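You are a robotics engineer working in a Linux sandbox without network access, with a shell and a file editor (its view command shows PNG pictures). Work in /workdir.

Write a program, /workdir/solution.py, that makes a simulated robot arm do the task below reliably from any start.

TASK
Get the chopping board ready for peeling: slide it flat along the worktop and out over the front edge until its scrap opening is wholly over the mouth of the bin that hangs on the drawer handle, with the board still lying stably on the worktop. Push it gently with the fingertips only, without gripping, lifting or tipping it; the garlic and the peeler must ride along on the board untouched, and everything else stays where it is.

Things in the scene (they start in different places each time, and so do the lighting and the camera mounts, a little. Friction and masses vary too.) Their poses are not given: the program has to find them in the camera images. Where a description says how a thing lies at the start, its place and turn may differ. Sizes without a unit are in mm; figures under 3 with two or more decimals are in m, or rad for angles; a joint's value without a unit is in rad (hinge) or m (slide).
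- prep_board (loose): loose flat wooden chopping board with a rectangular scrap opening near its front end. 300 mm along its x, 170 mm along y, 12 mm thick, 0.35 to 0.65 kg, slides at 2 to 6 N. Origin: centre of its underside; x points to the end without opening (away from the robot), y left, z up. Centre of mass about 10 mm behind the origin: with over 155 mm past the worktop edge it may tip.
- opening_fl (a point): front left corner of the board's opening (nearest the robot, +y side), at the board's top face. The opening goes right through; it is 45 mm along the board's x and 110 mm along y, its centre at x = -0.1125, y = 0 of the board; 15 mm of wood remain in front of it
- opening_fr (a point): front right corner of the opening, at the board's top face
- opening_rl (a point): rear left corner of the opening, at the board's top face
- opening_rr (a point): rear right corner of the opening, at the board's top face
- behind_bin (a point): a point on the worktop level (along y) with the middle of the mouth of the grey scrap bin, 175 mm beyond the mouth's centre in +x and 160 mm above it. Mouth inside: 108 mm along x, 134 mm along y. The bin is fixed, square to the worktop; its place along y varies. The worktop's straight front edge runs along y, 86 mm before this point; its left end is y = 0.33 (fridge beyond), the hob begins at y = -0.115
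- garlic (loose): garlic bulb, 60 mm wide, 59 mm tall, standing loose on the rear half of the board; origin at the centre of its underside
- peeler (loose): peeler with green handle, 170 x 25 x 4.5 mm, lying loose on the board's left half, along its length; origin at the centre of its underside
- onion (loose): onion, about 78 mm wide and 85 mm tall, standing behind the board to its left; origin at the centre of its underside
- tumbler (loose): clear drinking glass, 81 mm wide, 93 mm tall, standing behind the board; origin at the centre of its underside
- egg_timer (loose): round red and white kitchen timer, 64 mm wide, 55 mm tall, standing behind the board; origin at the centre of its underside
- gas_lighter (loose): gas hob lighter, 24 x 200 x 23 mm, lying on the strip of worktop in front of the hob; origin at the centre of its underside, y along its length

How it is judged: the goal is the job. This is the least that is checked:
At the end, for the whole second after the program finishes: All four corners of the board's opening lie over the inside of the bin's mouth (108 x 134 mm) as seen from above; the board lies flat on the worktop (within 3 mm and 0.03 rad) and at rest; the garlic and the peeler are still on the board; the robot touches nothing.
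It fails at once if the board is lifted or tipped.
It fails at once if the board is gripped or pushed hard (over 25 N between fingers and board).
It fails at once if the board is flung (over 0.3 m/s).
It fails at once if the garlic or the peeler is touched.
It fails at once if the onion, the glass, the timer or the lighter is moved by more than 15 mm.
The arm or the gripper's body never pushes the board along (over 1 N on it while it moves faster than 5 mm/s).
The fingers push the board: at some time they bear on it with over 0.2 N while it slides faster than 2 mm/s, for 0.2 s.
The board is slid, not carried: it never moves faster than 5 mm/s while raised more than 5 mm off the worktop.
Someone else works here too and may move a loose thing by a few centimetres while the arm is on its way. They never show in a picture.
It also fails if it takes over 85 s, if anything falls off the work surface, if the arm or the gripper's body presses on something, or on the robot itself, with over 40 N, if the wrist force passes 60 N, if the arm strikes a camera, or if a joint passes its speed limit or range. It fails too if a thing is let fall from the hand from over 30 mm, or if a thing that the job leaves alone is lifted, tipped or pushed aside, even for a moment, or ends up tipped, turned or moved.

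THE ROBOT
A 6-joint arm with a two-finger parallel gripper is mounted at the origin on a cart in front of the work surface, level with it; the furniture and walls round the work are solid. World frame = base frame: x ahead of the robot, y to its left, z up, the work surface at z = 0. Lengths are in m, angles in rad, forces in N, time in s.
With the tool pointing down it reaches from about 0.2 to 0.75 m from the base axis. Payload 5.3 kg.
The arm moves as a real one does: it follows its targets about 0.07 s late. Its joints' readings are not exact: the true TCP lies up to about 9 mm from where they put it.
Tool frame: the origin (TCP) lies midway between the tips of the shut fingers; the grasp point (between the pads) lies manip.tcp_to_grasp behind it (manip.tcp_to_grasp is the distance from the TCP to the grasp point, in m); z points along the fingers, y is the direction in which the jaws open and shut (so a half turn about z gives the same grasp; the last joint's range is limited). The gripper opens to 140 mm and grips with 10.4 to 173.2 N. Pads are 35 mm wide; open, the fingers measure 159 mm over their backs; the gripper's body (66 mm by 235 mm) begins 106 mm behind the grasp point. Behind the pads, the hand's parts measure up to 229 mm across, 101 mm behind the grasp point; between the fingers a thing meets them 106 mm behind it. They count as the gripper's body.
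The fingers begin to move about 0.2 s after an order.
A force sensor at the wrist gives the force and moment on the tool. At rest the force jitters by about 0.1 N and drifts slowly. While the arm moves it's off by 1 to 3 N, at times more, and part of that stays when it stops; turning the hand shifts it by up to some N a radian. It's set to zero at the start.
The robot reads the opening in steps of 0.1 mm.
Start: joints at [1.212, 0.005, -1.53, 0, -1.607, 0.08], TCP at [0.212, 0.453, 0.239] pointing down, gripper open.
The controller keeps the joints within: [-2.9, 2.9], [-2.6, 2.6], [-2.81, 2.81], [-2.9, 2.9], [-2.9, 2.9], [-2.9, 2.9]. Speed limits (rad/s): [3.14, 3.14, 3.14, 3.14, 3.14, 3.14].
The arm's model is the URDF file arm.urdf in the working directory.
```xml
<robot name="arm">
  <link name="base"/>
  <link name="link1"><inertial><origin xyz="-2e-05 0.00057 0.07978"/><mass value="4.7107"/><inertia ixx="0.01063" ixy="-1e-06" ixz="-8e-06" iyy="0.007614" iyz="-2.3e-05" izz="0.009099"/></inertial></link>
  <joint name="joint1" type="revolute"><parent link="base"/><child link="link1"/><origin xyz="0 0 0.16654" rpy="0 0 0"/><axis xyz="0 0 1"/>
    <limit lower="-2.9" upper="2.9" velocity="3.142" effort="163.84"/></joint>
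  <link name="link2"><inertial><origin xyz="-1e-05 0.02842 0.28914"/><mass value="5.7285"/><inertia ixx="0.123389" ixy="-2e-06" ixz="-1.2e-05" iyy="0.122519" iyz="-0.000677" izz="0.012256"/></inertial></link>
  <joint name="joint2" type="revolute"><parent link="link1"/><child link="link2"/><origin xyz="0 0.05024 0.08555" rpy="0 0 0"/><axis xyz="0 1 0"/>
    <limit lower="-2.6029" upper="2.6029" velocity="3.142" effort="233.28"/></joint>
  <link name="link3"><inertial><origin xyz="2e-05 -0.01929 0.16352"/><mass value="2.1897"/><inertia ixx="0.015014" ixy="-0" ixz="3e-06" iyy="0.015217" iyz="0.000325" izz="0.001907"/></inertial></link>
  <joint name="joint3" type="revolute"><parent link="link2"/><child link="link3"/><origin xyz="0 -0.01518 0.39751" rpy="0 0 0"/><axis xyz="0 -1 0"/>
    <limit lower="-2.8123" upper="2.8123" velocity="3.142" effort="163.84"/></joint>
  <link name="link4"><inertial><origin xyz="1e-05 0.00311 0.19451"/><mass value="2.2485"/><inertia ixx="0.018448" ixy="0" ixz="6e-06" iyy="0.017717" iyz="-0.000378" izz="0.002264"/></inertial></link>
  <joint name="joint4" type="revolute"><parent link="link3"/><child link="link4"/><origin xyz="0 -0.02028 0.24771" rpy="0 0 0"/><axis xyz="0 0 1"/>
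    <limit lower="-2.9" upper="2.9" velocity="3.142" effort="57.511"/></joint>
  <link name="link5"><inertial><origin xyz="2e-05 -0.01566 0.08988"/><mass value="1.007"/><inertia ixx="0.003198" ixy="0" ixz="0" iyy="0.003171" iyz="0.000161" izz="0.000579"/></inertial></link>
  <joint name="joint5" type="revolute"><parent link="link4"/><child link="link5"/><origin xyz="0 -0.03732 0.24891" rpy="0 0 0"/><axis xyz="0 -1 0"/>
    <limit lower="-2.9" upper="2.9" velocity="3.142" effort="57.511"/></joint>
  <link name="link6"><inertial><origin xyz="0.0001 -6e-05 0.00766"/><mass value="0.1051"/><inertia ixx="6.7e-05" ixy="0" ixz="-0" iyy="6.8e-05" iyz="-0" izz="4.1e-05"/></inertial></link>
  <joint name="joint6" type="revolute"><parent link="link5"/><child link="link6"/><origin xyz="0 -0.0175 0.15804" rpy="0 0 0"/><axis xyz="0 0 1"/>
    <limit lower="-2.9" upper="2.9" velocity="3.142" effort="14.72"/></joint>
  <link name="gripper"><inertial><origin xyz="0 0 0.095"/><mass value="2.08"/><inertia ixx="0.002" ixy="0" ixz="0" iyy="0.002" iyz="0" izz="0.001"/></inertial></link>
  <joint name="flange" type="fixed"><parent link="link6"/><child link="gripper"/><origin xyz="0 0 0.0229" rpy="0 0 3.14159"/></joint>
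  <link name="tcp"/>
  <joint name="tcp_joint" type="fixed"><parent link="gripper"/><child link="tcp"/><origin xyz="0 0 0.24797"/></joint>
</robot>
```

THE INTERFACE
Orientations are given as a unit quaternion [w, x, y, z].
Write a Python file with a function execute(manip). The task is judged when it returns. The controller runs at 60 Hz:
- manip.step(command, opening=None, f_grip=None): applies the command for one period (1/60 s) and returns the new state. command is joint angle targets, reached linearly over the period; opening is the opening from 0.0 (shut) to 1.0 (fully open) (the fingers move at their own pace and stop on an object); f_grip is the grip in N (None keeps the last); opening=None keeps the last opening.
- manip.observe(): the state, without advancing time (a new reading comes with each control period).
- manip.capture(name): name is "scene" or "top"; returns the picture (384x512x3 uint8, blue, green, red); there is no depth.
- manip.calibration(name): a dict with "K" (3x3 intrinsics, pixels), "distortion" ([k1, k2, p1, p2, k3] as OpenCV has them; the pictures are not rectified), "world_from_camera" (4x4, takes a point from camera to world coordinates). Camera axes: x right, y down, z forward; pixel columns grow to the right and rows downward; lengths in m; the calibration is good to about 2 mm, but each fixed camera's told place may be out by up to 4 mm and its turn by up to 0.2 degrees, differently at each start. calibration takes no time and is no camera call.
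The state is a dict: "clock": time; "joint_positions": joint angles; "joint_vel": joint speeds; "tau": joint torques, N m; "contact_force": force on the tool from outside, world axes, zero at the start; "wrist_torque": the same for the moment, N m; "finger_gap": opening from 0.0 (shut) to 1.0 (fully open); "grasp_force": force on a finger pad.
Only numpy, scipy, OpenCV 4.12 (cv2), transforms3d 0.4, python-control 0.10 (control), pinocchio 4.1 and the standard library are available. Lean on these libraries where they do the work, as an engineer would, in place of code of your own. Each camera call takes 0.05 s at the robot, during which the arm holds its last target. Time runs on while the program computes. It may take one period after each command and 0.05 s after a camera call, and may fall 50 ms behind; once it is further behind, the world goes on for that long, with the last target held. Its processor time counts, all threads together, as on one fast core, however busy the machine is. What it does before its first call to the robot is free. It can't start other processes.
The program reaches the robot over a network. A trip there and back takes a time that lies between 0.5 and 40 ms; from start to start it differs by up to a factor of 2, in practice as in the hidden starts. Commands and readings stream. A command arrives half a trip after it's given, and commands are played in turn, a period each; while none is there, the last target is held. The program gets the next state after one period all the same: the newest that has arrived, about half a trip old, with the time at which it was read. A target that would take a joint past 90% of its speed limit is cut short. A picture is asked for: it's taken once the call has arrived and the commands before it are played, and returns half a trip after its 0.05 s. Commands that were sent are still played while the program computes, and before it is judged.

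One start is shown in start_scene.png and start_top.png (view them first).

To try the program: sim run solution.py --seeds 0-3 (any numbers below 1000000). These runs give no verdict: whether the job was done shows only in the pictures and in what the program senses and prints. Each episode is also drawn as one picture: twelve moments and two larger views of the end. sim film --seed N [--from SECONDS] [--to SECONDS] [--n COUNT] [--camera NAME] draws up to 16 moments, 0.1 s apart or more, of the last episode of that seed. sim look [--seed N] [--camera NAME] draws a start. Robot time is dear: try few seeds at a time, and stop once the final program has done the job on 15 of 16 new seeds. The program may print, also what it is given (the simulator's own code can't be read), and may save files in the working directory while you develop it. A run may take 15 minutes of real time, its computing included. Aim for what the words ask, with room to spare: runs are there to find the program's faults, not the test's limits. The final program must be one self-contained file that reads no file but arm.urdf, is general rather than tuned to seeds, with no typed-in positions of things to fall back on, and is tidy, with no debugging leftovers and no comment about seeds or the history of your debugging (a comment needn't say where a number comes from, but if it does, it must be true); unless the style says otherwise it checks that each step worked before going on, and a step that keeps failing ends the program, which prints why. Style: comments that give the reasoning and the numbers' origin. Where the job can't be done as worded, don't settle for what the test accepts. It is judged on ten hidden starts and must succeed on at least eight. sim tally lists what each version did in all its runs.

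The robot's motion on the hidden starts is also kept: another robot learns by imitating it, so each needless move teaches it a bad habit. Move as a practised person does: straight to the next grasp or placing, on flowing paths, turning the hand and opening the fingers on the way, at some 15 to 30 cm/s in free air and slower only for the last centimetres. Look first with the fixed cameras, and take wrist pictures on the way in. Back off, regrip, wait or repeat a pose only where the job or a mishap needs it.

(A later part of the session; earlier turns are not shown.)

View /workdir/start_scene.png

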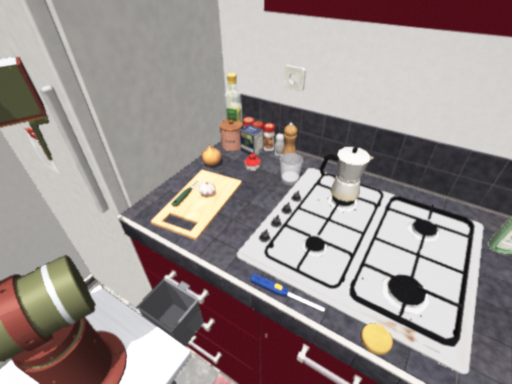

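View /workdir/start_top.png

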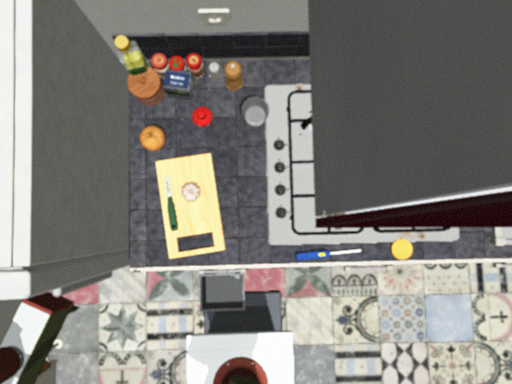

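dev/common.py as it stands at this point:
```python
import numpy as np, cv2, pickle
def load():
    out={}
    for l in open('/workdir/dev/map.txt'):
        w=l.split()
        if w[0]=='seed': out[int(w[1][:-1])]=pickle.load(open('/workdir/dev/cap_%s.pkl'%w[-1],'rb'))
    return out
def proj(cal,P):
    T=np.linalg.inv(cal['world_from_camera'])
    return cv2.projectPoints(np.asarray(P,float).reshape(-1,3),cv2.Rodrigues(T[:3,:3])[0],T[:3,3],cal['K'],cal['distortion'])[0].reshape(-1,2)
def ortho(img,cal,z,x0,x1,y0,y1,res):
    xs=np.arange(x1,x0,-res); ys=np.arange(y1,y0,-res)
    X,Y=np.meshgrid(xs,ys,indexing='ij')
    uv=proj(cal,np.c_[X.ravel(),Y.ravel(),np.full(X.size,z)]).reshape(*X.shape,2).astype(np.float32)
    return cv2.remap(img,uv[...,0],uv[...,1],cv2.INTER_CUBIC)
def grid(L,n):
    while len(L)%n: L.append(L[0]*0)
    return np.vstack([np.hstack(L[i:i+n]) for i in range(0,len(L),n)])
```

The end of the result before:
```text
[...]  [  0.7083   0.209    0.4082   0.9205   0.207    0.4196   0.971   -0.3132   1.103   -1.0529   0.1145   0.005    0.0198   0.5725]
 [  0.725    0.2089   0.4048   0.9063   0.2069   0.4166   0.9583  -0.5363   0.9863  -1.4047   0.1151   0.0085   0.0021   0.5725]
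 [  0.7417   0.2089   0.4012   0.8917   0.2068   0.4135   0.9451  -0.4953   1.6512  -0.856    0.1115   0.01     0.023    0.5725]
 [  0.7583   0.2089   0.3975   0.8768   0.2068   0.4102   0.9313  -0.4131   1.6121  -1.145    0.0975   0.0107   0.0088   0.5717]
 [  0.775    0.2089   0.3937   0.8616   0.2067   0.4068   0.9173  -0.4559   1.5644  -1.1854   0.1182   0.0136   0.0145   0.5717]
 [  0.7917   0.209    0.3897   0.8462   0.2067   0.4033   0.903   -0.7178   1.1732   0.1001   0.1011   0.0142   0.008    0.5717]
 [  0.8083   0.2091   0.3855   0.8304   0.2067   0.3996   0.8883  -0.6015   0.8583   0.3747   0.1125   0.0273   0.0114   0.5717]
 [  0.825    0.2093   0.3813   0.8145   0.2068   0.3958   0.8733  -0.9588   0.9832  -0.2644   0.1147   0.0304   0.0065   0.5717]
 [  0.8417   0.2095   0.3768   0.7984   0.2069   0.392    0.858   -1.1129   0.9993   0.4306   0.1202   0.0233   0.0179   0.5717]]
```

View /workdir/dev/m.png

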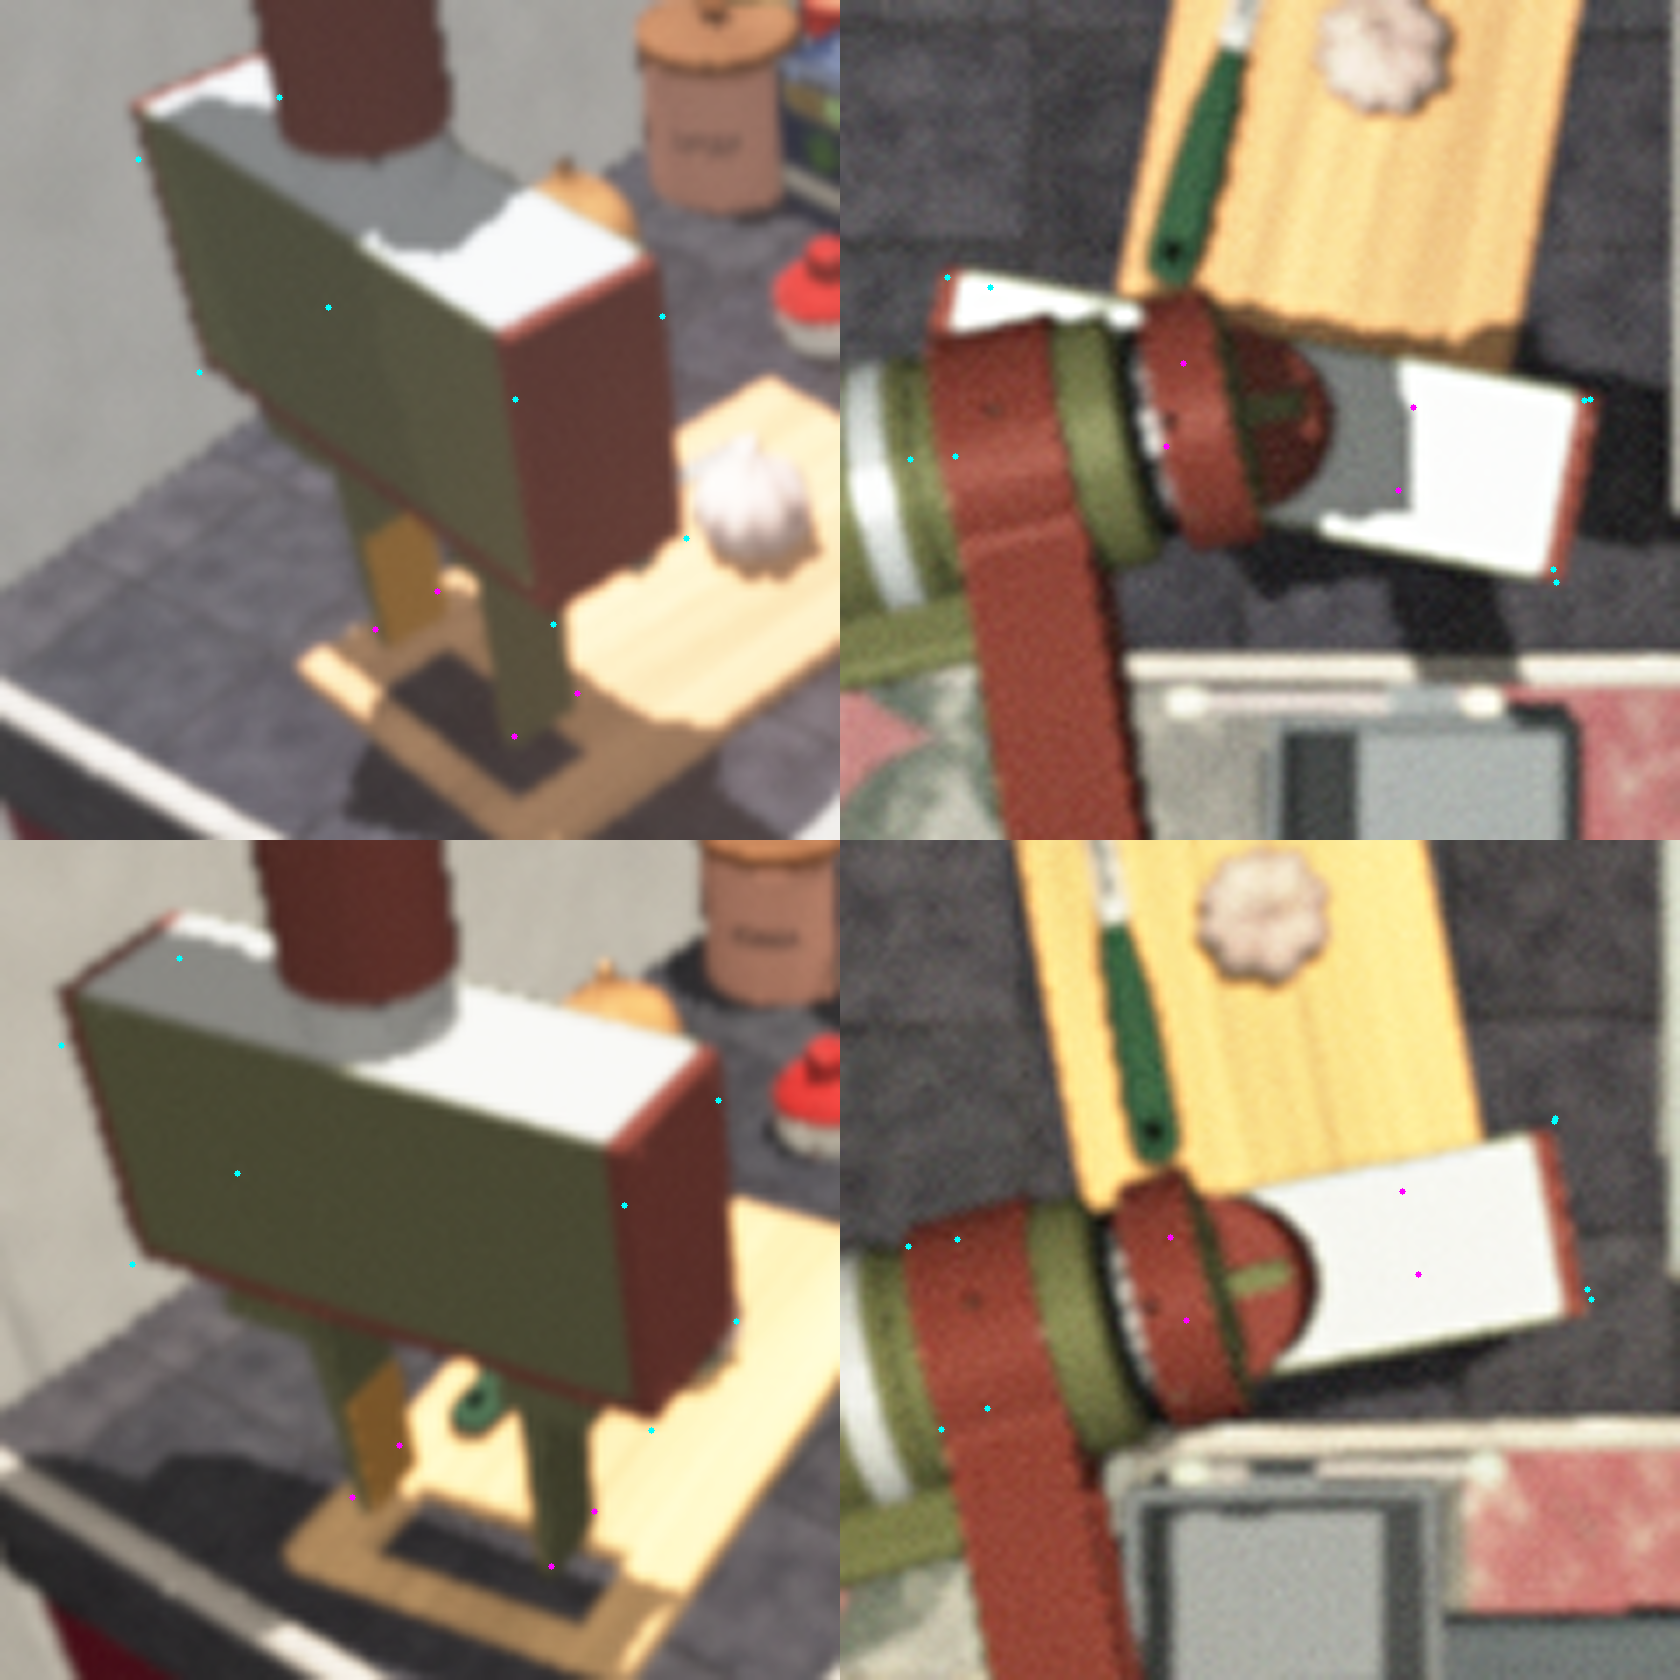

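```bash
cd /workdir; cat > solution.py <<'E'
"""Slide the chopping board out until its scrap opening lies over the bin.

Things stand close behind the board, the hob and the fridge close beside it,
so it is pushed from inside its own opening: two fingertips are set loosely
into it, one near each end, and push on its front wall. Nothing is squeezed,
and two contacts that far apart steer the board as well as move it.

A board pose is (x, y, yaw) of the centre of its opening; a hand pose is
(x, y, z, yaw) of the TCP, pointing down, with the jaws along y at yaw 0.
"""
import cv2
import numpy as np
import pinocchio as pin

DT = 1 / 60

# Sizes from the task's description.
BOARD_HALF = np.array([0.150, 0.085])
BOARD_CENTRE = np.array([0.1125, 0.0])      # seen from the opening's centre
BOARD_THICK = 0.012
OPENING_HALF = np.array([0.0225, 0.055])
MOUTH_HALF = np.array([0.054, 0.067])
MOUTH_Z = -0.160
MOUTH_TO_EDGE = 0.175 - 0.086               # mouth's centre to worktop edge
TIP_OVERHANG = 0.155
HOB_Y, FRIDGE_Y = -0.115, 0.33
FULL_GAP = 0.140
PAD_WIDTH = 0.035
FINGER_THICK = (0.159 - FULL_GAP) / 2
BODY_HALF = np.array([0.033, 0.1175])
BODY_BOTTOM = 0.106 + 0.0115                # above the TCP

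# Sizes measured in the camera pictures.
BODY_TOP = 0.246                            # above the TCP
BODY_CAP = 0.005                            # red plate on each end of the body
RIM_WIDTH = 0.005

# The fingertips span 35 x 99 mm in the 45 x 110 mm opening: 5 mm play all round.
GAP = 0.080
TIPS_HALF = np.array([PAD_WIDTH / 2, GAP / 2 + FINGER_THICK])
PLAY = OPENING_HALF - TIPS_HALF
YAW_PLAY = PLAY[0] / TIPS_HALF[1]

# Stopping 8 mm short of the mouth's centre leaves 23 mm to its rear side and
# 36 mm to the overhang at which the board may tip.
GOAL_INSET = 0.008

HOVER_Z = 0.036     # clears the peeler (17 mm) even with the arm's 9 mm error
ENTRY_Z = 0.015     # just above the board's top face
PUSH_Z = 0.004      # off the worktop, 8 mm deep in the opening
PUSH_RISE = 0.001   # over the stroke, so friction never presses the free end down
LEAVE_Z = 0.060

FREE_SPEED, NEAR_SPEED, PUSH_SPEED, LOOK_SPEED = 0.30, 0.10, 0.07, 0.02
ENTRY_SPEED = 0.010  # contact builds some 20 N per mm, and the arm reacts 0.1 s late
TOUCH_FORCE = 2.5
BLOCKED_FORCE = 15.0  # the board slides at 6 N at most; the sensor errs by 3 N
ATTEMPTS = 3

CORNERS = np.array([[1, 1], [1, -1], [-1, -1], [-1, 1]])


class Failure(Exception):
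    """A step that cannot be made to work."""


def rot(yaw):
    c, s = np.cos(yaw), np.sin(yaw)
    return np.array([[c, -s], [s, c]])


def at_height(xy, z):
    """Plane points (..., 2) as space points (..., 3)."""
    return np.concatenate([xy, np.broadcast_to(z, xy.shape[:-1])[..., None]], -1)


def grid(*axes):
    return np.stack(np.meshgrid(*axes, indexing="ij"), -1)


def hand_points(hand, local):
    """Points given from the TCP (x ahead, y along the jaws, z up), in the world."""
    local = np.asarray(local, float)
    return at_height(local[..., :2] @ rot(hand[3]).T, local[..., 2]) + hand[:3]


# ---------------------------------------------------------------- perception

class Camera:
    def __init__(self, calibration):
        pose = np.array(calibration["world_from_camera"], float)
        self.rotation, self.position = pose[:3, :3], pose[:3, 3]
        self.K = np.array(calibration["K"], float)
        self.radial = np.array(calibration["distortion"], float)[[0, 1, 4]]

    def project(self, points):
        """As cv2.projectPoints (these lenses are purely radial), less its slow Jacobian."""
        p = (points - self.position) @ self.rotation
        n = p[..., :2] / p[..., 2:]
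        r2 = n[..., :1] ** 2 + n[..., 1:] ** 2
        k1, k2, k3 = self.radial
        return n * (1 + r2 * (k1 + r2 * (k2 + r2 * k3))) * self.K[[0, 1], [0, 1]] + self.K[:2, 2]

    def sample(self, image, points):
        """The image's values at a (rows, columns, 3) array of world points."""
        return sample_pixels(image, self.project(points))


def sample_pixels(image, pixels):
    return cv2.remap(image, pixels.astype(np.float32), None, cv2.INTER_LINEAR,
                     borderMode=cv2.BORDER_REPLICATE)


def log_colour(image):
    """In log colour an edge is about as strong in shadow as in full light."""
    return np.log(image.astype(np.float32) + 20)


def woodness(image):
    """High on yellow wood; low on the grey worktop, the white hob and red things."""
    blue, green, red = cv2.split(image.astype(np.float32))
    return np.minimum(red, 1.25 * green) - blue


def outline(centre, half):
    """Points every 6 mm along a rectangle, short of its corners, and outward normals."""
    points, normals = [], []
    for normal in np.array([[1, 0], [-1, 0], [0, 1], [0, -1]]):
        along = abs(normal[::-1])
        reach = half @ along - 0.008
        for t in np.linspace(-reach, reach, int(reach / 0.003) + 1):
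            points.append(centre + normal * half + t * along)
            normals.append(normal)
    return np.array(points), np.array(normals, float)


def board_edges():
    outer, outer_normals = outline(BOARD_CENTRE, BOARD_HALF)
    inner, inner_normals = outline(np.zeros(2), OPENING_HALF)
    return np.vstack([outer, inner]), np.vstack([outer_normals, -inner_normals])


def board_templates():
    """Plan views about the board's centre, one per yaw: +1 on wood, -1 just off it."""
    cells = grid(np.arange(-44, 45), np.arange(-36, 37)) * PLAN_CELL
    templates = []
    for yaw in np.arange(-0.6, 0.61, 0.06):
        local = cells @ rot(yaw)
        wood = ((abs(local) < BOARD_HALF).all(-1)
                & ~(abs(local + BOARD_CENTRE) < OPENING_HALF).all(-1))
        near = (abs(local) < BOARD_HALF + 0.015).all(-1)
        templates.append((yaw, (2.0 * wood - near).astype(np.float32)))
    return templates


PLAN_CELL = 0.004
EDGE_POINTS, EDGE_NORMALS = board_edges()
TEMPLATES = board_templates()


def search_board(camera, wood):
    """Rough pose by template matching on a plan view of the whole free worktop."""
    cells = grid(np.arange(0.12, 0.88, PLAN_CELL),
                 np.arange(HOB_Y - 0.08, FRIDGE_Y + 0.08, PLAN_CELL))
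    plan = camera.sample(wood, at_height(cells, BOARD_THICK))
    plan = np.nan_to_num(np.clip((plan - 20) / 25, 0, 1))
    best_score, best = -np.inf, None
    for yaw, template in TEMPLATES:
        _, score, _, (j, i) = cv2.minMaxLoc(cv2.matchTemplate(plan, template, cv2.TM_CCORR))
        if score > best_score:
            centre = cells[i + template.shape[0] // 2, j + template.shape[1] // 2]
            best_score, best = score, np.r_[centre - rot(yaw) @ BOARD_CENTRE, yaw]
    return best


def fit_board(camera, wood, pose):
    """Refine a rough pose on the board's outline; None if the picture doesn't bear it out."""
    pose = np.array(pose)
    for reach in (0.020, 0.012, 0.008, 0.008):
        arms, normals = EDGE_POINTS @ rot(pose[2]).T, EDGE_NORMALS @ rot(pose[2]).T
        points = pose[:2] + arms
        # Where a side of the board faces the camera, the wood ends at its foot.
        z = np.where(((camera.position[:2] - points) * normals).sum(1) > 0, 0.0, BOARD_THICK)
        t = np.linspace(-reach, reach, 33)
        across = points[:, None] + t[:, None] * normals[:, None]
        profile = camera.sample(wood, at_height(across, z[:, None]))
        seen = np.isfinite(profile).all(1)
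        profile = np.nan_to_num(profile)

        # The edge is the centroid of the steepest fall in woodness.
        k = round(0.003 / (t[1] - t[0]))
        fall = profile[:, :-2 * k] - profile[:, 2 * k:]
        peak, steepest = fall.argmax(1), fall.max(1)
        weight = np.clip(fall - 0.6 * steepest[:, None], 0, None)
        offset = weight @ t[k:-k] / (weight.sum(1) + 1e-6)
        found = seen & (steepest > 15) & (peak > 0) & (peak < fall.shape[1] - 1)
        if found.sum() < 30:
            return None

        # Unknowns: x, y, yaw, and how far the bright wood blooms outwards.
        turn = arms[:, 0] * normals[:, 1] - arms[:, 1] * normals[:, 0]
        A, b = np.c_[normals, turn, np.ones(len(turn))][found], offset[found]
        w = np.ones(len(b))
        for _ in range(8):
            change = np.linalg.lstsq(A * w[:, None], b * w, rcond=None)[0]
            error = A @ change - b
            w = 1 / np.hypot(1, error / 0.001)
        pose += change[:3]

    # An end and both long sides must agree with the pose.
    agreeing = EDGE_NORMALS[found][abs(error) < 0.002]
    support = [(agreeing[:, 0] != 0).sum(), (agreeing[:, 1] > 0).sum(), (agreeing[:, 1] < 0).sum()]
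    return pose if min(support) >= 8 and len(agreeing) > 0.5 * seen.sum() else None


def find_bin(views):
    """Centre of the bin's mouth, from (camera, image) pairs.

    On a plan view at the mouth's height the rim is a rectangle of known size:
    a bright ridge when lit, little but an outer edge when in shadow. Both cues
    are summed along its four sides, over all views.
    """
    cell = 0.0015
    cells = grid(np.arange(0.12, 0.42, cell), np.arange(HOB_Y - 0.05, FRIDGE_Y, cell))
    points = at_height(cells, MOUTH_Z)

    def moved(image, axis, distance):
        """The image's values `distance` further along a world axis."""
        shift = np.float32([[1, 0, 0], [0, 1, 0]])
        shift[1 - axis, 2] = -distance / cell
        return cv2.warpAffine(image, shift, image.shape[1::-1], borderMode=cv2.BORDER_REPLICATE)

    def brightness(colour):
        return cv2.transform(colour, np.full((1, 3), 1 / 3))

    score = 0
    for camera, image in views:
        plan = camera.sample(log_colour(image), points)
        for axis in (0, 1):
            def along(image, length):
                size = [1, 1]
                size[axis] = int(length / cell) | 1
                return cv2.blur(image, tuple(size))

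            smooth = along(plan, 0.012)
            step = moved(smooth, axis, 0.002) - moved(smooth, axis, -0.002)
            edge = np.sqrt(brightness(step * step))
            grey = brightness(smooth)
            ridge = grey - np.maximum(moved(grey, axis, 0.005), moved(grey, axis, -0.005))
            side = 2 * MOUTH_HALF[1 - axis]
            edge = along(np.sqrt(edge), side)
            ridge = along(np.sqrt(np.maximum(ridge, 0)), side)
            for sign in (-1, 1):
                score = (score + moved(ridge, axis, sign * (MOUTH_HALF[axis] + RIM_WIDTH / 2))
                         + moved(edge, axis, sign * (MOUTH_HALF[axis] + RIM_WIDTH)))
    i, j = np.unravel_index(score.argmax(), score.shape)
    return cells[i, j], score, cells


def body_edges():
    """Edges of the gripper's box-shaped body that each camera sees, as point pairs."""
    (x, y), low, high = BODY_HALF, BODY_BOTTOM, BODY_TOP
    cap, wrist = y - BODY_CAP, 0.045
    lid = [((-x, -y, high), (-x, -wrist, high)), ((x, -y, high), (x, -wrist, high)),
           ((-x, -y, high), (x, -y, high)), ((-x, -cap, high), (x, -cap, high))]
    walls = [((-x, -wrist, high), (-x, y, high)),
             ((-x, y, low), (-x, y, high)), ((-x, -cap, low), (-x, -cap, high)),
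             ((x, -y, low), (x, -y, high)),
             ((-x, -y, low), (x, -y, low)), ((-x, -y, low), (-x, y, low))]
    return {"top": lid, "scene": lid + walls}


def find_hand_error(views, hand):
    """How far the hand is, in the cameras' world, from where its joints put it.

    Each body edge gives a profile of edge strength across its expected place.
    The shift that puts all edges on strong values at once is searched for.
    """
    across = np.arange(-14, 14.01, 0.25)        # pixels
    profiles = []
    for name, edges in body_edges().items():
        camera, image = views[name]
        colour = log_colour(image)
        for edge in edges:
            a, b = hand_points(hand, edge)
            pixels = camera.project(np.linspace(a, b, 26)[3:-3])
            direction = pixels[-1] - pixels[0]
            normal = np.array([-direction[1], direction[0]]) / np.linalg.norm(direction)
            strip = pixels[:, None] + across[:, None] * normal
            step = sample_pixels(colour, strip + normal / 2) - sample_pixels(colour, strip - normal / 2)
            strength = np.sqrt(np.linalg.norm(step, axis=-1)).mean(0)
            middle = (a + b) / 2
            gain = (camera.project(middle + 0.001 * np.eye(3)) - camera.project(middle)) @ normal
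            profiles.append((gain / 0.001, strength))

    shift = np.zeros(3)
    for reach, count in ((0.018, 25), (0.0015, 13)):
        axis = np.linspace(-reach, reach, count)
        shifts = shift + grid(axis, axis, axis).reshape(-1, 3)
        score = sum(np.interp(shifts @ gain, across, strength) for gain, strength in profiles)
        shift = shifts[score.argmax()]
    return shift, profiles, score.max()
E
cd dev; cat > t2.py <<'E'
from common import *
import sys; sys.path.insert(0,'..')
from solution import *
from common import grid as G
import time, glob
cv2.setNumThreads(1)
np.set_printoptions(precision=2,suppress=True,linewidth=200)
def cams(d,im):
    ct,cs=Camera(d['top_cal']),Camera(d['scene_cal'])
    wt,ws=woodness(im['top']),woodness(im['scene'])
    a=fit_board(ct,wt,search_board(ct,wt)); b=fit_board(cs,ws,a)
    cs.position[:2]+=a[:2]-b[:2]
    return ct,cs,a,b
if __name__=='__main__':
  L=[]
  for k,d in load().items():
    t=time.time(); ct,cs,a,b=cams(d,d); t1=time.time()
    V=[(ct,d['top']),(cs,d['scene'])]
    m,s,cells=find_bin(V); t2=time.time()
    far=np.abs(cells-m).max(-1)>0.012
    print(k,(b-a)*1e3,m*1e3,(find_bin(V[:1])[0]-m)*1e3,(find_bin(V[1:])[0]-m)*1e3,'%.2f %.2f %.2f'%(s.max(),s[far].max(),np.median(s)),'%.3f %.3f'%(t1-t,t2-t1))
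    for c,im in V:
        o=c.sample(im,at_height(grid(np.arange(.08,-.08,-.0007),np.arange(.087,-.088,-.0007))+m,MOUTH_Z))
        h=(np.array([.087,.08])-MOUTH_HALF[::-1]*CORNERS)/.0007
        for p in h: cv2.drawMarker(o,tuple(p.round().astype(int)),(0,255,0),0,14)
        L.append(o)
  cv2.imwrite('m.png',G(L,8))
  for f in sorted(glob.glob('ex_*.pkl')):
    D=pickle.load(open(f,'rb')); ct,cs,a,b=cams(D,D['start'])
    for n in ('hover','low','touch','up'):
        t=time.time(); sh,pr,sc=find_hand_error({'top':(ct,D[n]['top']),'scene':(cs,D[n]['scene'])},D[n]['pose']); t=time.time()-t
        ac=np.arange(-14,14.01,.25); r=[]
        for g,s in pr:
            m=abs(ac-g@sh)<1.3; r.append((ac[m][s[m].argmax()]-g@sh))
        print(n,sh*1e3,D[n]['pose'][2]*1e3,np.array(r),'%.2f %.3f'%(sc,t))
E
python t2.py
```

View /workdir/dev/m.png

```text
0 [ 0.33  3.62 -3.69] [252.  12.] [3. 0.] [0. 0.] 4.11 3.70 1.39 0.036 0.033
1 [ 6.64 -2.93  2.65] [249.   85.5] [1.5 1.5] [0. 0.] 4.42 3.79 1.49 0.027 0.033
2 [-3.71  4.58  2.55] [256.5  73.5] [ -72. -138.] [-6.  0.] 4.28 3.76 1.58 0.027 0.033
3 [2.38 6.15 1.9 ] [250.5  55.5] [1.5 1.5] [ 0.  -1.5] 4.89 3.99 1.56 0.026 0.033
4 [2.9  2.75 6.81] [247.5  81. ] [0.  1.5] [-1.5 -1.5] 4.49 3.87 1.43 0.023 0.032
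5 [4.6  3.4  3.98] [250.5  96. ] [1.5 4.5] [-1.5 -3. ] 4.82 4.10 1.66 0.024 0.033
6 [4.4  6.32 3.19] [252.  96.] [3. 0.] [-1.5  0. ] 4.53 3.89 1.46 0.023 0.032
7 [-1.16  2.97 -5.6 ] [253.5  48. ] [1.5 1.5] [0. 0.] 4.72 4.24 1.47 0.019 0.022
8 [7.25 3.99 3.97] [250.5  24. ] [0. 0.] [-1.5  0. ] 4.92 3.85 1.43 0.017 0.022
9 [-2.23  4.81  3.42] [255.   85.5] [ 4.5 -1.5] [0. 0.] 4.75 4.50 1.52 0.021 0.022
10 [5.32 4.22 2.48] [250.5  79.5] [3. 3.] [  -1.5 -243. ] 3.71 3.42 1.38 0.017 0.023
11 [ 3.17  3.19 -2.23] [247.5  33. ] [0.  1.5] [0. 0.] 4.58 3.65 1.44 0.018 0.023
12 [ 0.77 -2.36  3.04] [253.5  33. ] [0. 3.] [-1.5  0. ] 4.97 4.09 1.54 0.020 0.023
13 [-0.61  3.88  0.26] [253.5  49.5] [1.5 1.5] [ 0.  -1.5] 4.61 3.97 1.50 0.018 0.025
14 [ 4.07  2.34 -0.35] [249.   79.5] [1.5 0. ] [-1.5  0. ] 4.11 3.46 1.44 0.019 0.024
15 [ 5.4  -1.32 -4.99] [249.   97.5] [1.5 1.5] [-4.5 -1.5] 4.38 3.81 1.51 0.023 0.030
hover [ 1.5  -2.   -2.25] 40.10898455506406 [-0.55  0.26  0.58 -0.43 -0.25 -0.14 -0.47  0.78  0.5   0.88 -0.52 -0.23 -1.06  0.11] 9.24 0.008
low [ 1.5 -2.  -2.5] 25.879035620651912 [-0.55  0.27  0.58 -0.42 -0.45 -0.09 -0.53  0.97  0.55  0.89 -0.51 -0.22 -1.11  0.4 ] 9.30 0.008
touch [ 1.   -1.75 -2.5 ] 4.7200979467901245 [-0.31  0.49  0.65 -0.1  -0.3   0.29 -0.46  0.79  0.43  0.85 -0.27 -0.25 -1.04  0.05] 9.57 0.007
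up [ 1.5 -2.  -2.5] 34.04688162602215 [-0.55  0.26  0.58 -0.43 -0.43 -0.07 -0.55  0.71  0.56  0.89 -0.51 -0.22 -1.12  0.16] 9.20 0.008
hover [-4.5  3.  -4.5] 40.06505283860079 [ 0.03 -0.13 -1.22  0.03 -0.41 -0.06 -1.18  0.3   0.22  0.91 -0.79 -0.21 -0.9   1.23] 8.72 0.010
low [-4.5   4.75 -5.  ] 25.859264273503214 [-0.12 -0.27 -1.28  0.71 -0.37 -0.   -0.9   0.82  0.26  1.24 -0.3   0.28 -0.89  1.24] 8.99 0.010
touch [-4.75  4.75 -4.75] 4.364405053803866 [-0.29 -0.2  -1.05  0.69 -0.44  0.18 -0.77  0.96  0.19  1.28 -0.28  0.05 -0.8   1.2 ] 9.25 0.010
up [-4.5   4.75 -5.25] 33.65038177687746 [-0.11 -0.26 -1.26  0.73 -0.26  0.1  -0.99  0.73  0.36  1.26 -0.28  0.3  -0.7   1.06] 8.87 0.010
```

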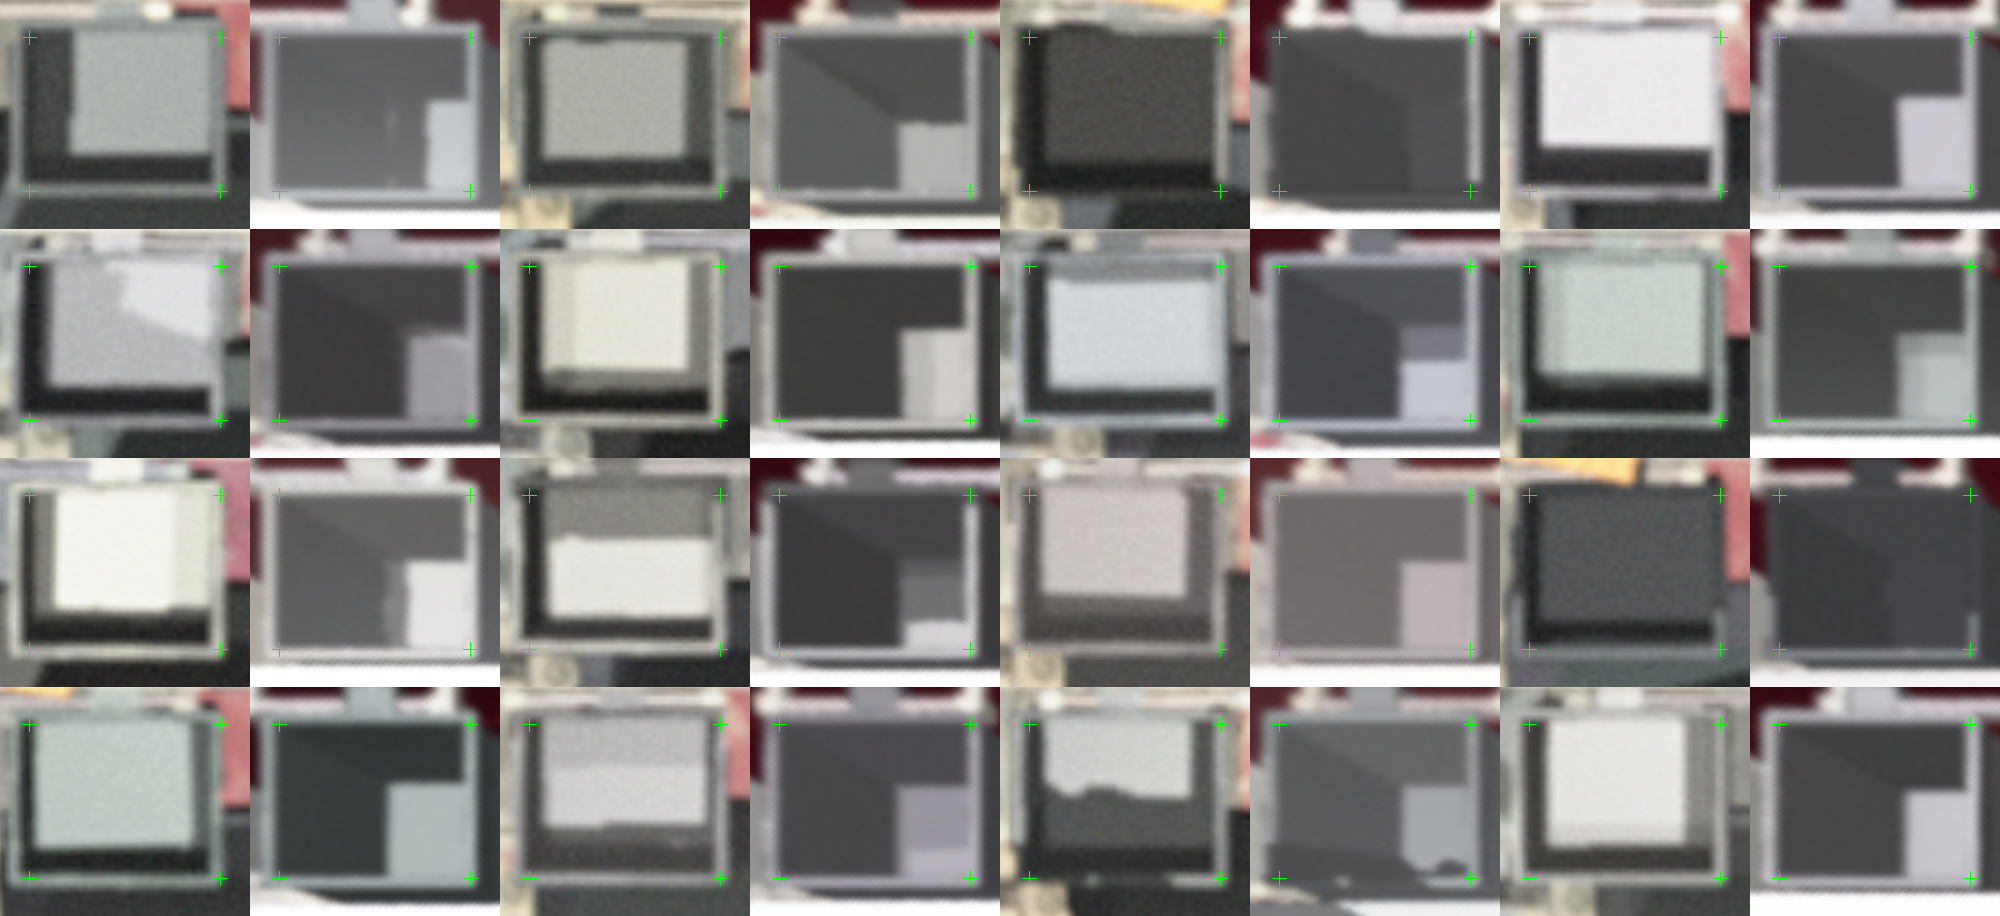

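```bash
cd /workdir/dev; cat > t3.py <<'E'
from t2 import *
np.set_printoptions(precision=0,linewidth=250)
xs=np.arange(0.32,0.385,0.002); print(xs*1e3)
acc={}
for k,d in load().items():
    ct,cs,a,b=cams(d,d); V=[(ct,d['top']),(cs,d['scene'])]; m=find_bin(V)[0]
    for n,(c,im) in zip('ts',V):
        g=im.astype(np.float32).mean(2)
        p=np.median(c.sample(g,at_height(grid(xs,np.arange(-.1,.3,.002)),0.)),1); acc.setdefault(n+'edge',[]).append(p)
        t=np.arange(-0.012,0.0181,0.001)
        for ax in (0,1):
          for sg in (-1,1):
            A=[np.arange(-.04,.04,.002)]*2; A[ax]=sg*(MOUTH_HALF[ax]+t)
            acc.setdefault(n+str((ax,sg)),[]).append(c.sample(g,at_height(grid(*A)+m,MOUTH_Z)).mean(1-ax))
print(t*1e3)
for k,v in acc.items(): print(k,np.mean(v,0))
print(np.array(acc['tedge']))
E
python t3.py
```

```text
[320. 322. 324. 326. 328. 330. 332. 334. 336. 338. 340. 342. 344. 346. 348. 350. 352. 354. 356. 358. 360. 362. 364. 366. 368. 370. 372. 374. 376. 378. 380. 382. 384.]
[-12. -11. -10.  -9.  -8.  -7.  -6.  -5.  -4.  -3.  -2.  -1.   0.   1.   2.   3.   4.   5.   6.   7.   8.   9.  10.  11.  12.  13.  14.  15.  16.  17.  18.]
tedge [161. 161. 162. 160. 160. 161. 164. 166. 168. 170. 176. 187. 201. 214. 222. 224. 215. 192. 161. 131. 109.  95.  90.  89.  89.  89.  89.  90.  90.  91.  91.  91.  91.]
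t(0, -1) [ 47.  48.  50.  53.  60.  68.  79.  92. 105. 118. 128. 136. 141. 139. 135. 128. 119. 108.  97.  87.  80.  74.  71.  69.  69.  68.  68.  69.  69.  69.  69.]
t(0, 1) [184. 183. 183. 182. 182. 181. 181. 180. 179. 178. 177. 175. 172. 170. 167. 164. 161. 159. 158. 157. 157. 157. 160. 164. 169. 176. 183. 189. 193. 195. 194.]
t(1, -1) [130. 128. 127. 127. 128. 131. 135. 139. 145. 150. 152. 153. 151. 146. 140. 132. 125. 119. 114. 110. 108. 108. 108. 108. 109. 110. 111. 111. 112. 112. 113.]
t(1, 1) [116. 108. 100.  91.  83.  75.  69.  63.  58.  55.  54.  53.  56.  62.  70.  80.  93. 108. 121. 133. 142. 151. 157. 159. 160. 162. 163. 164. 165. 166. 167.]
sedge [ 44.  44.  45.  45.  48.  54.  67.  90. 122. 156. 188. 211. 225. 230. 225. 212. 189. 163. 138. 119. 108. 104. 103. 102. 102. 103. 103. 104. 104. 105. 105. 105. 104.]
s(0, -1) [103. 103. 103. 103. 103. 103. 104. 106. 110. 116. 126. 137. 147. 156. 160. 160. 154. 143. 130. 116. 106. 102. 105. 115. 129. 146. 165. 183. 201. 216. 228.]
s(0, 1) [ 77.  77.  77.  77.  77.  77.  78.  78.  79.  82.  86.  93. 103. 114. 127. 138. 149. 157. 163. 168. 172. 176. 180. 183. 186. 186. 185. 181. 174. 165. 155.]
s(1, -1) [134. 134. 134. 135. 136. 138. 140. 144. 149. 154. 159. 164. 167. 167. 163. 156. 145. 132. 118. 104.  93.  83.  77.  73.  72.  71.  71.  72.  72.  72.  73.]
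s(1, 1) [ 75.  75.  75.  75.  75.  75.  75.  76.  77.  79.  83.  88.  95. 104. 114. 124. 135. 143. 150. 154. 156. 155. 152. 147. 142. 137. 133. 129. 127. 125. 124.]
[[157. 159. 160. 154. 153. 154. 159. 167. 170. 169. 168. 163. 165. 175. 195. 220. 232. 229. 211. 165. 121.  85.  76.  76.  77.  77.  76.  77.  78.  77.  78.  79.  79.]
 [153. 152. 151. 154. 157. 159. 167. 166. 167. 165. 170. 192. 211. 222. 223. 210. 175. 130.  95.  77.  74.  75.  77.  77.  77.  76.  78.  79.  79.  81.  83.  84.  83.]
 [149. 148. 147. 146. 145. 151. 157. 160. 168. 169. 166. 164. 165. 174. 196. 213. 224. 226. 217. 188. 145. 106.  84.  80.  82.  80.  80.  80.  79.  78.  78.  77.  78.]
 [181. 180. 178. 172. 172. 171. 179. 178. 175. 174. 175. 182. 206. 225. 235. 236. 226. 188. 140. 102.  88.  86.  86.  88.  89.  90.  92.  90.  90.  92.  87.  88.  87.]
 [166. 166. 170. 165. 167. 169. 168. 166. 167. 187. 215. 239. 247. 250. 247. 230. 184. 136. 101.  95.  97.  99. 101. 101. 102. 103. 103. 105. 107. 108. 106. 105. 104.]
 [161. 162. 162. 157. 153. 156. 160. 162. 164. 160. 168. 192. 222. 239. 246. 247. 242. 211. 161. 117.  95.  91.  93.  92.  93.  93.  93.  94.  94.  95.  96.  97.  97.]
 [143. 146. 151. 150. 150. 151. 152. 155. 154. 153. 153. 165. 192. 224. 240. 245. 244. 228. 189. 143. 107.  95.  95.  96.  96.  98.  98.  98.  99. 100. 101. 103. 103.]
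 [163. 163. 163. 162. 162. 163. 162. 165. 168. 174. 174. 172. 181. 205. 230. 242. 244. 239. 215. 172. 135. 102.  98. 100. 102. 101.  99.  98.  99. 100.  95.  94.  94.]
 [172. 174. 173. 171. 170. 171. 170. 170. 165. 166. 183. 211. 235. 245. 250. 249. 236. 196. 143. 104.  91.  91.  92.  93.  93.  93.  93.  94.  95.  96.  97.  97.  97.]
 [148. 147. 146. 146. 145. 144. 145. 152. 163. 164. 164. 164. 164. 165. 181. 205. 230. 241. 243. 238. 205. 156. 109.  89.  86.  87.  88.  89.  88.  89.  89.  90.  90.]
 [168. 167. 165. 163. 163. 165. 171. 172. 172. 171. 166. 170. 186. 204. 217. 223. 217. 196. 155. 118.  93.  87.  87.  87.  88.  88.  88.  87.  88.  89.  90.  91.  94.]
 [146. 148. 159. 165. 170. 170. 169. 167. 165. 173. 192. 207. 212. 205. 179. 143. 105.  81.  75.  74.  75.  75.  75.  74.  74.  74.  75.  76.  77.  77.  77.  76.  74.]
 [169. 168. 164. 160. 160. 165. 171. 172. 172. 171. 169. 178. 195. 216. 233. 239. 238. 222. 193. 147. 108.  95.  94.  93.  91.  90.  89.  89.  89.  90.  91.  92.  93.]
 [171. 171. 168. 162. 156. 156. 159. 169. 180. 181. 179. 174. 179. 196. 213. 226. 230. 224. 201. 157. 117.  92.  87.  87.  89.  89.  89.  89.  90.  90.  91.  91.  92.]
 [169. 165. 166. 167. 173. 175. 175. 175. 175. 180. 193. 210. 223. 229. 228. 214. 179. 135. 101.  85.  85.  86.  85.  86.  85.  85.  85.  86.  86.  86.  87.  88.  87.]
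 [160. 161. 164. 161. 163. 162. 166. 164. 164. 166. 186. 212. 234. 243. 247. 245. 229. 186. 138. 107. 101. 101. 103. 104. 104. 104. 104. 105. 106. 107. 108. 109. 108.]]
```

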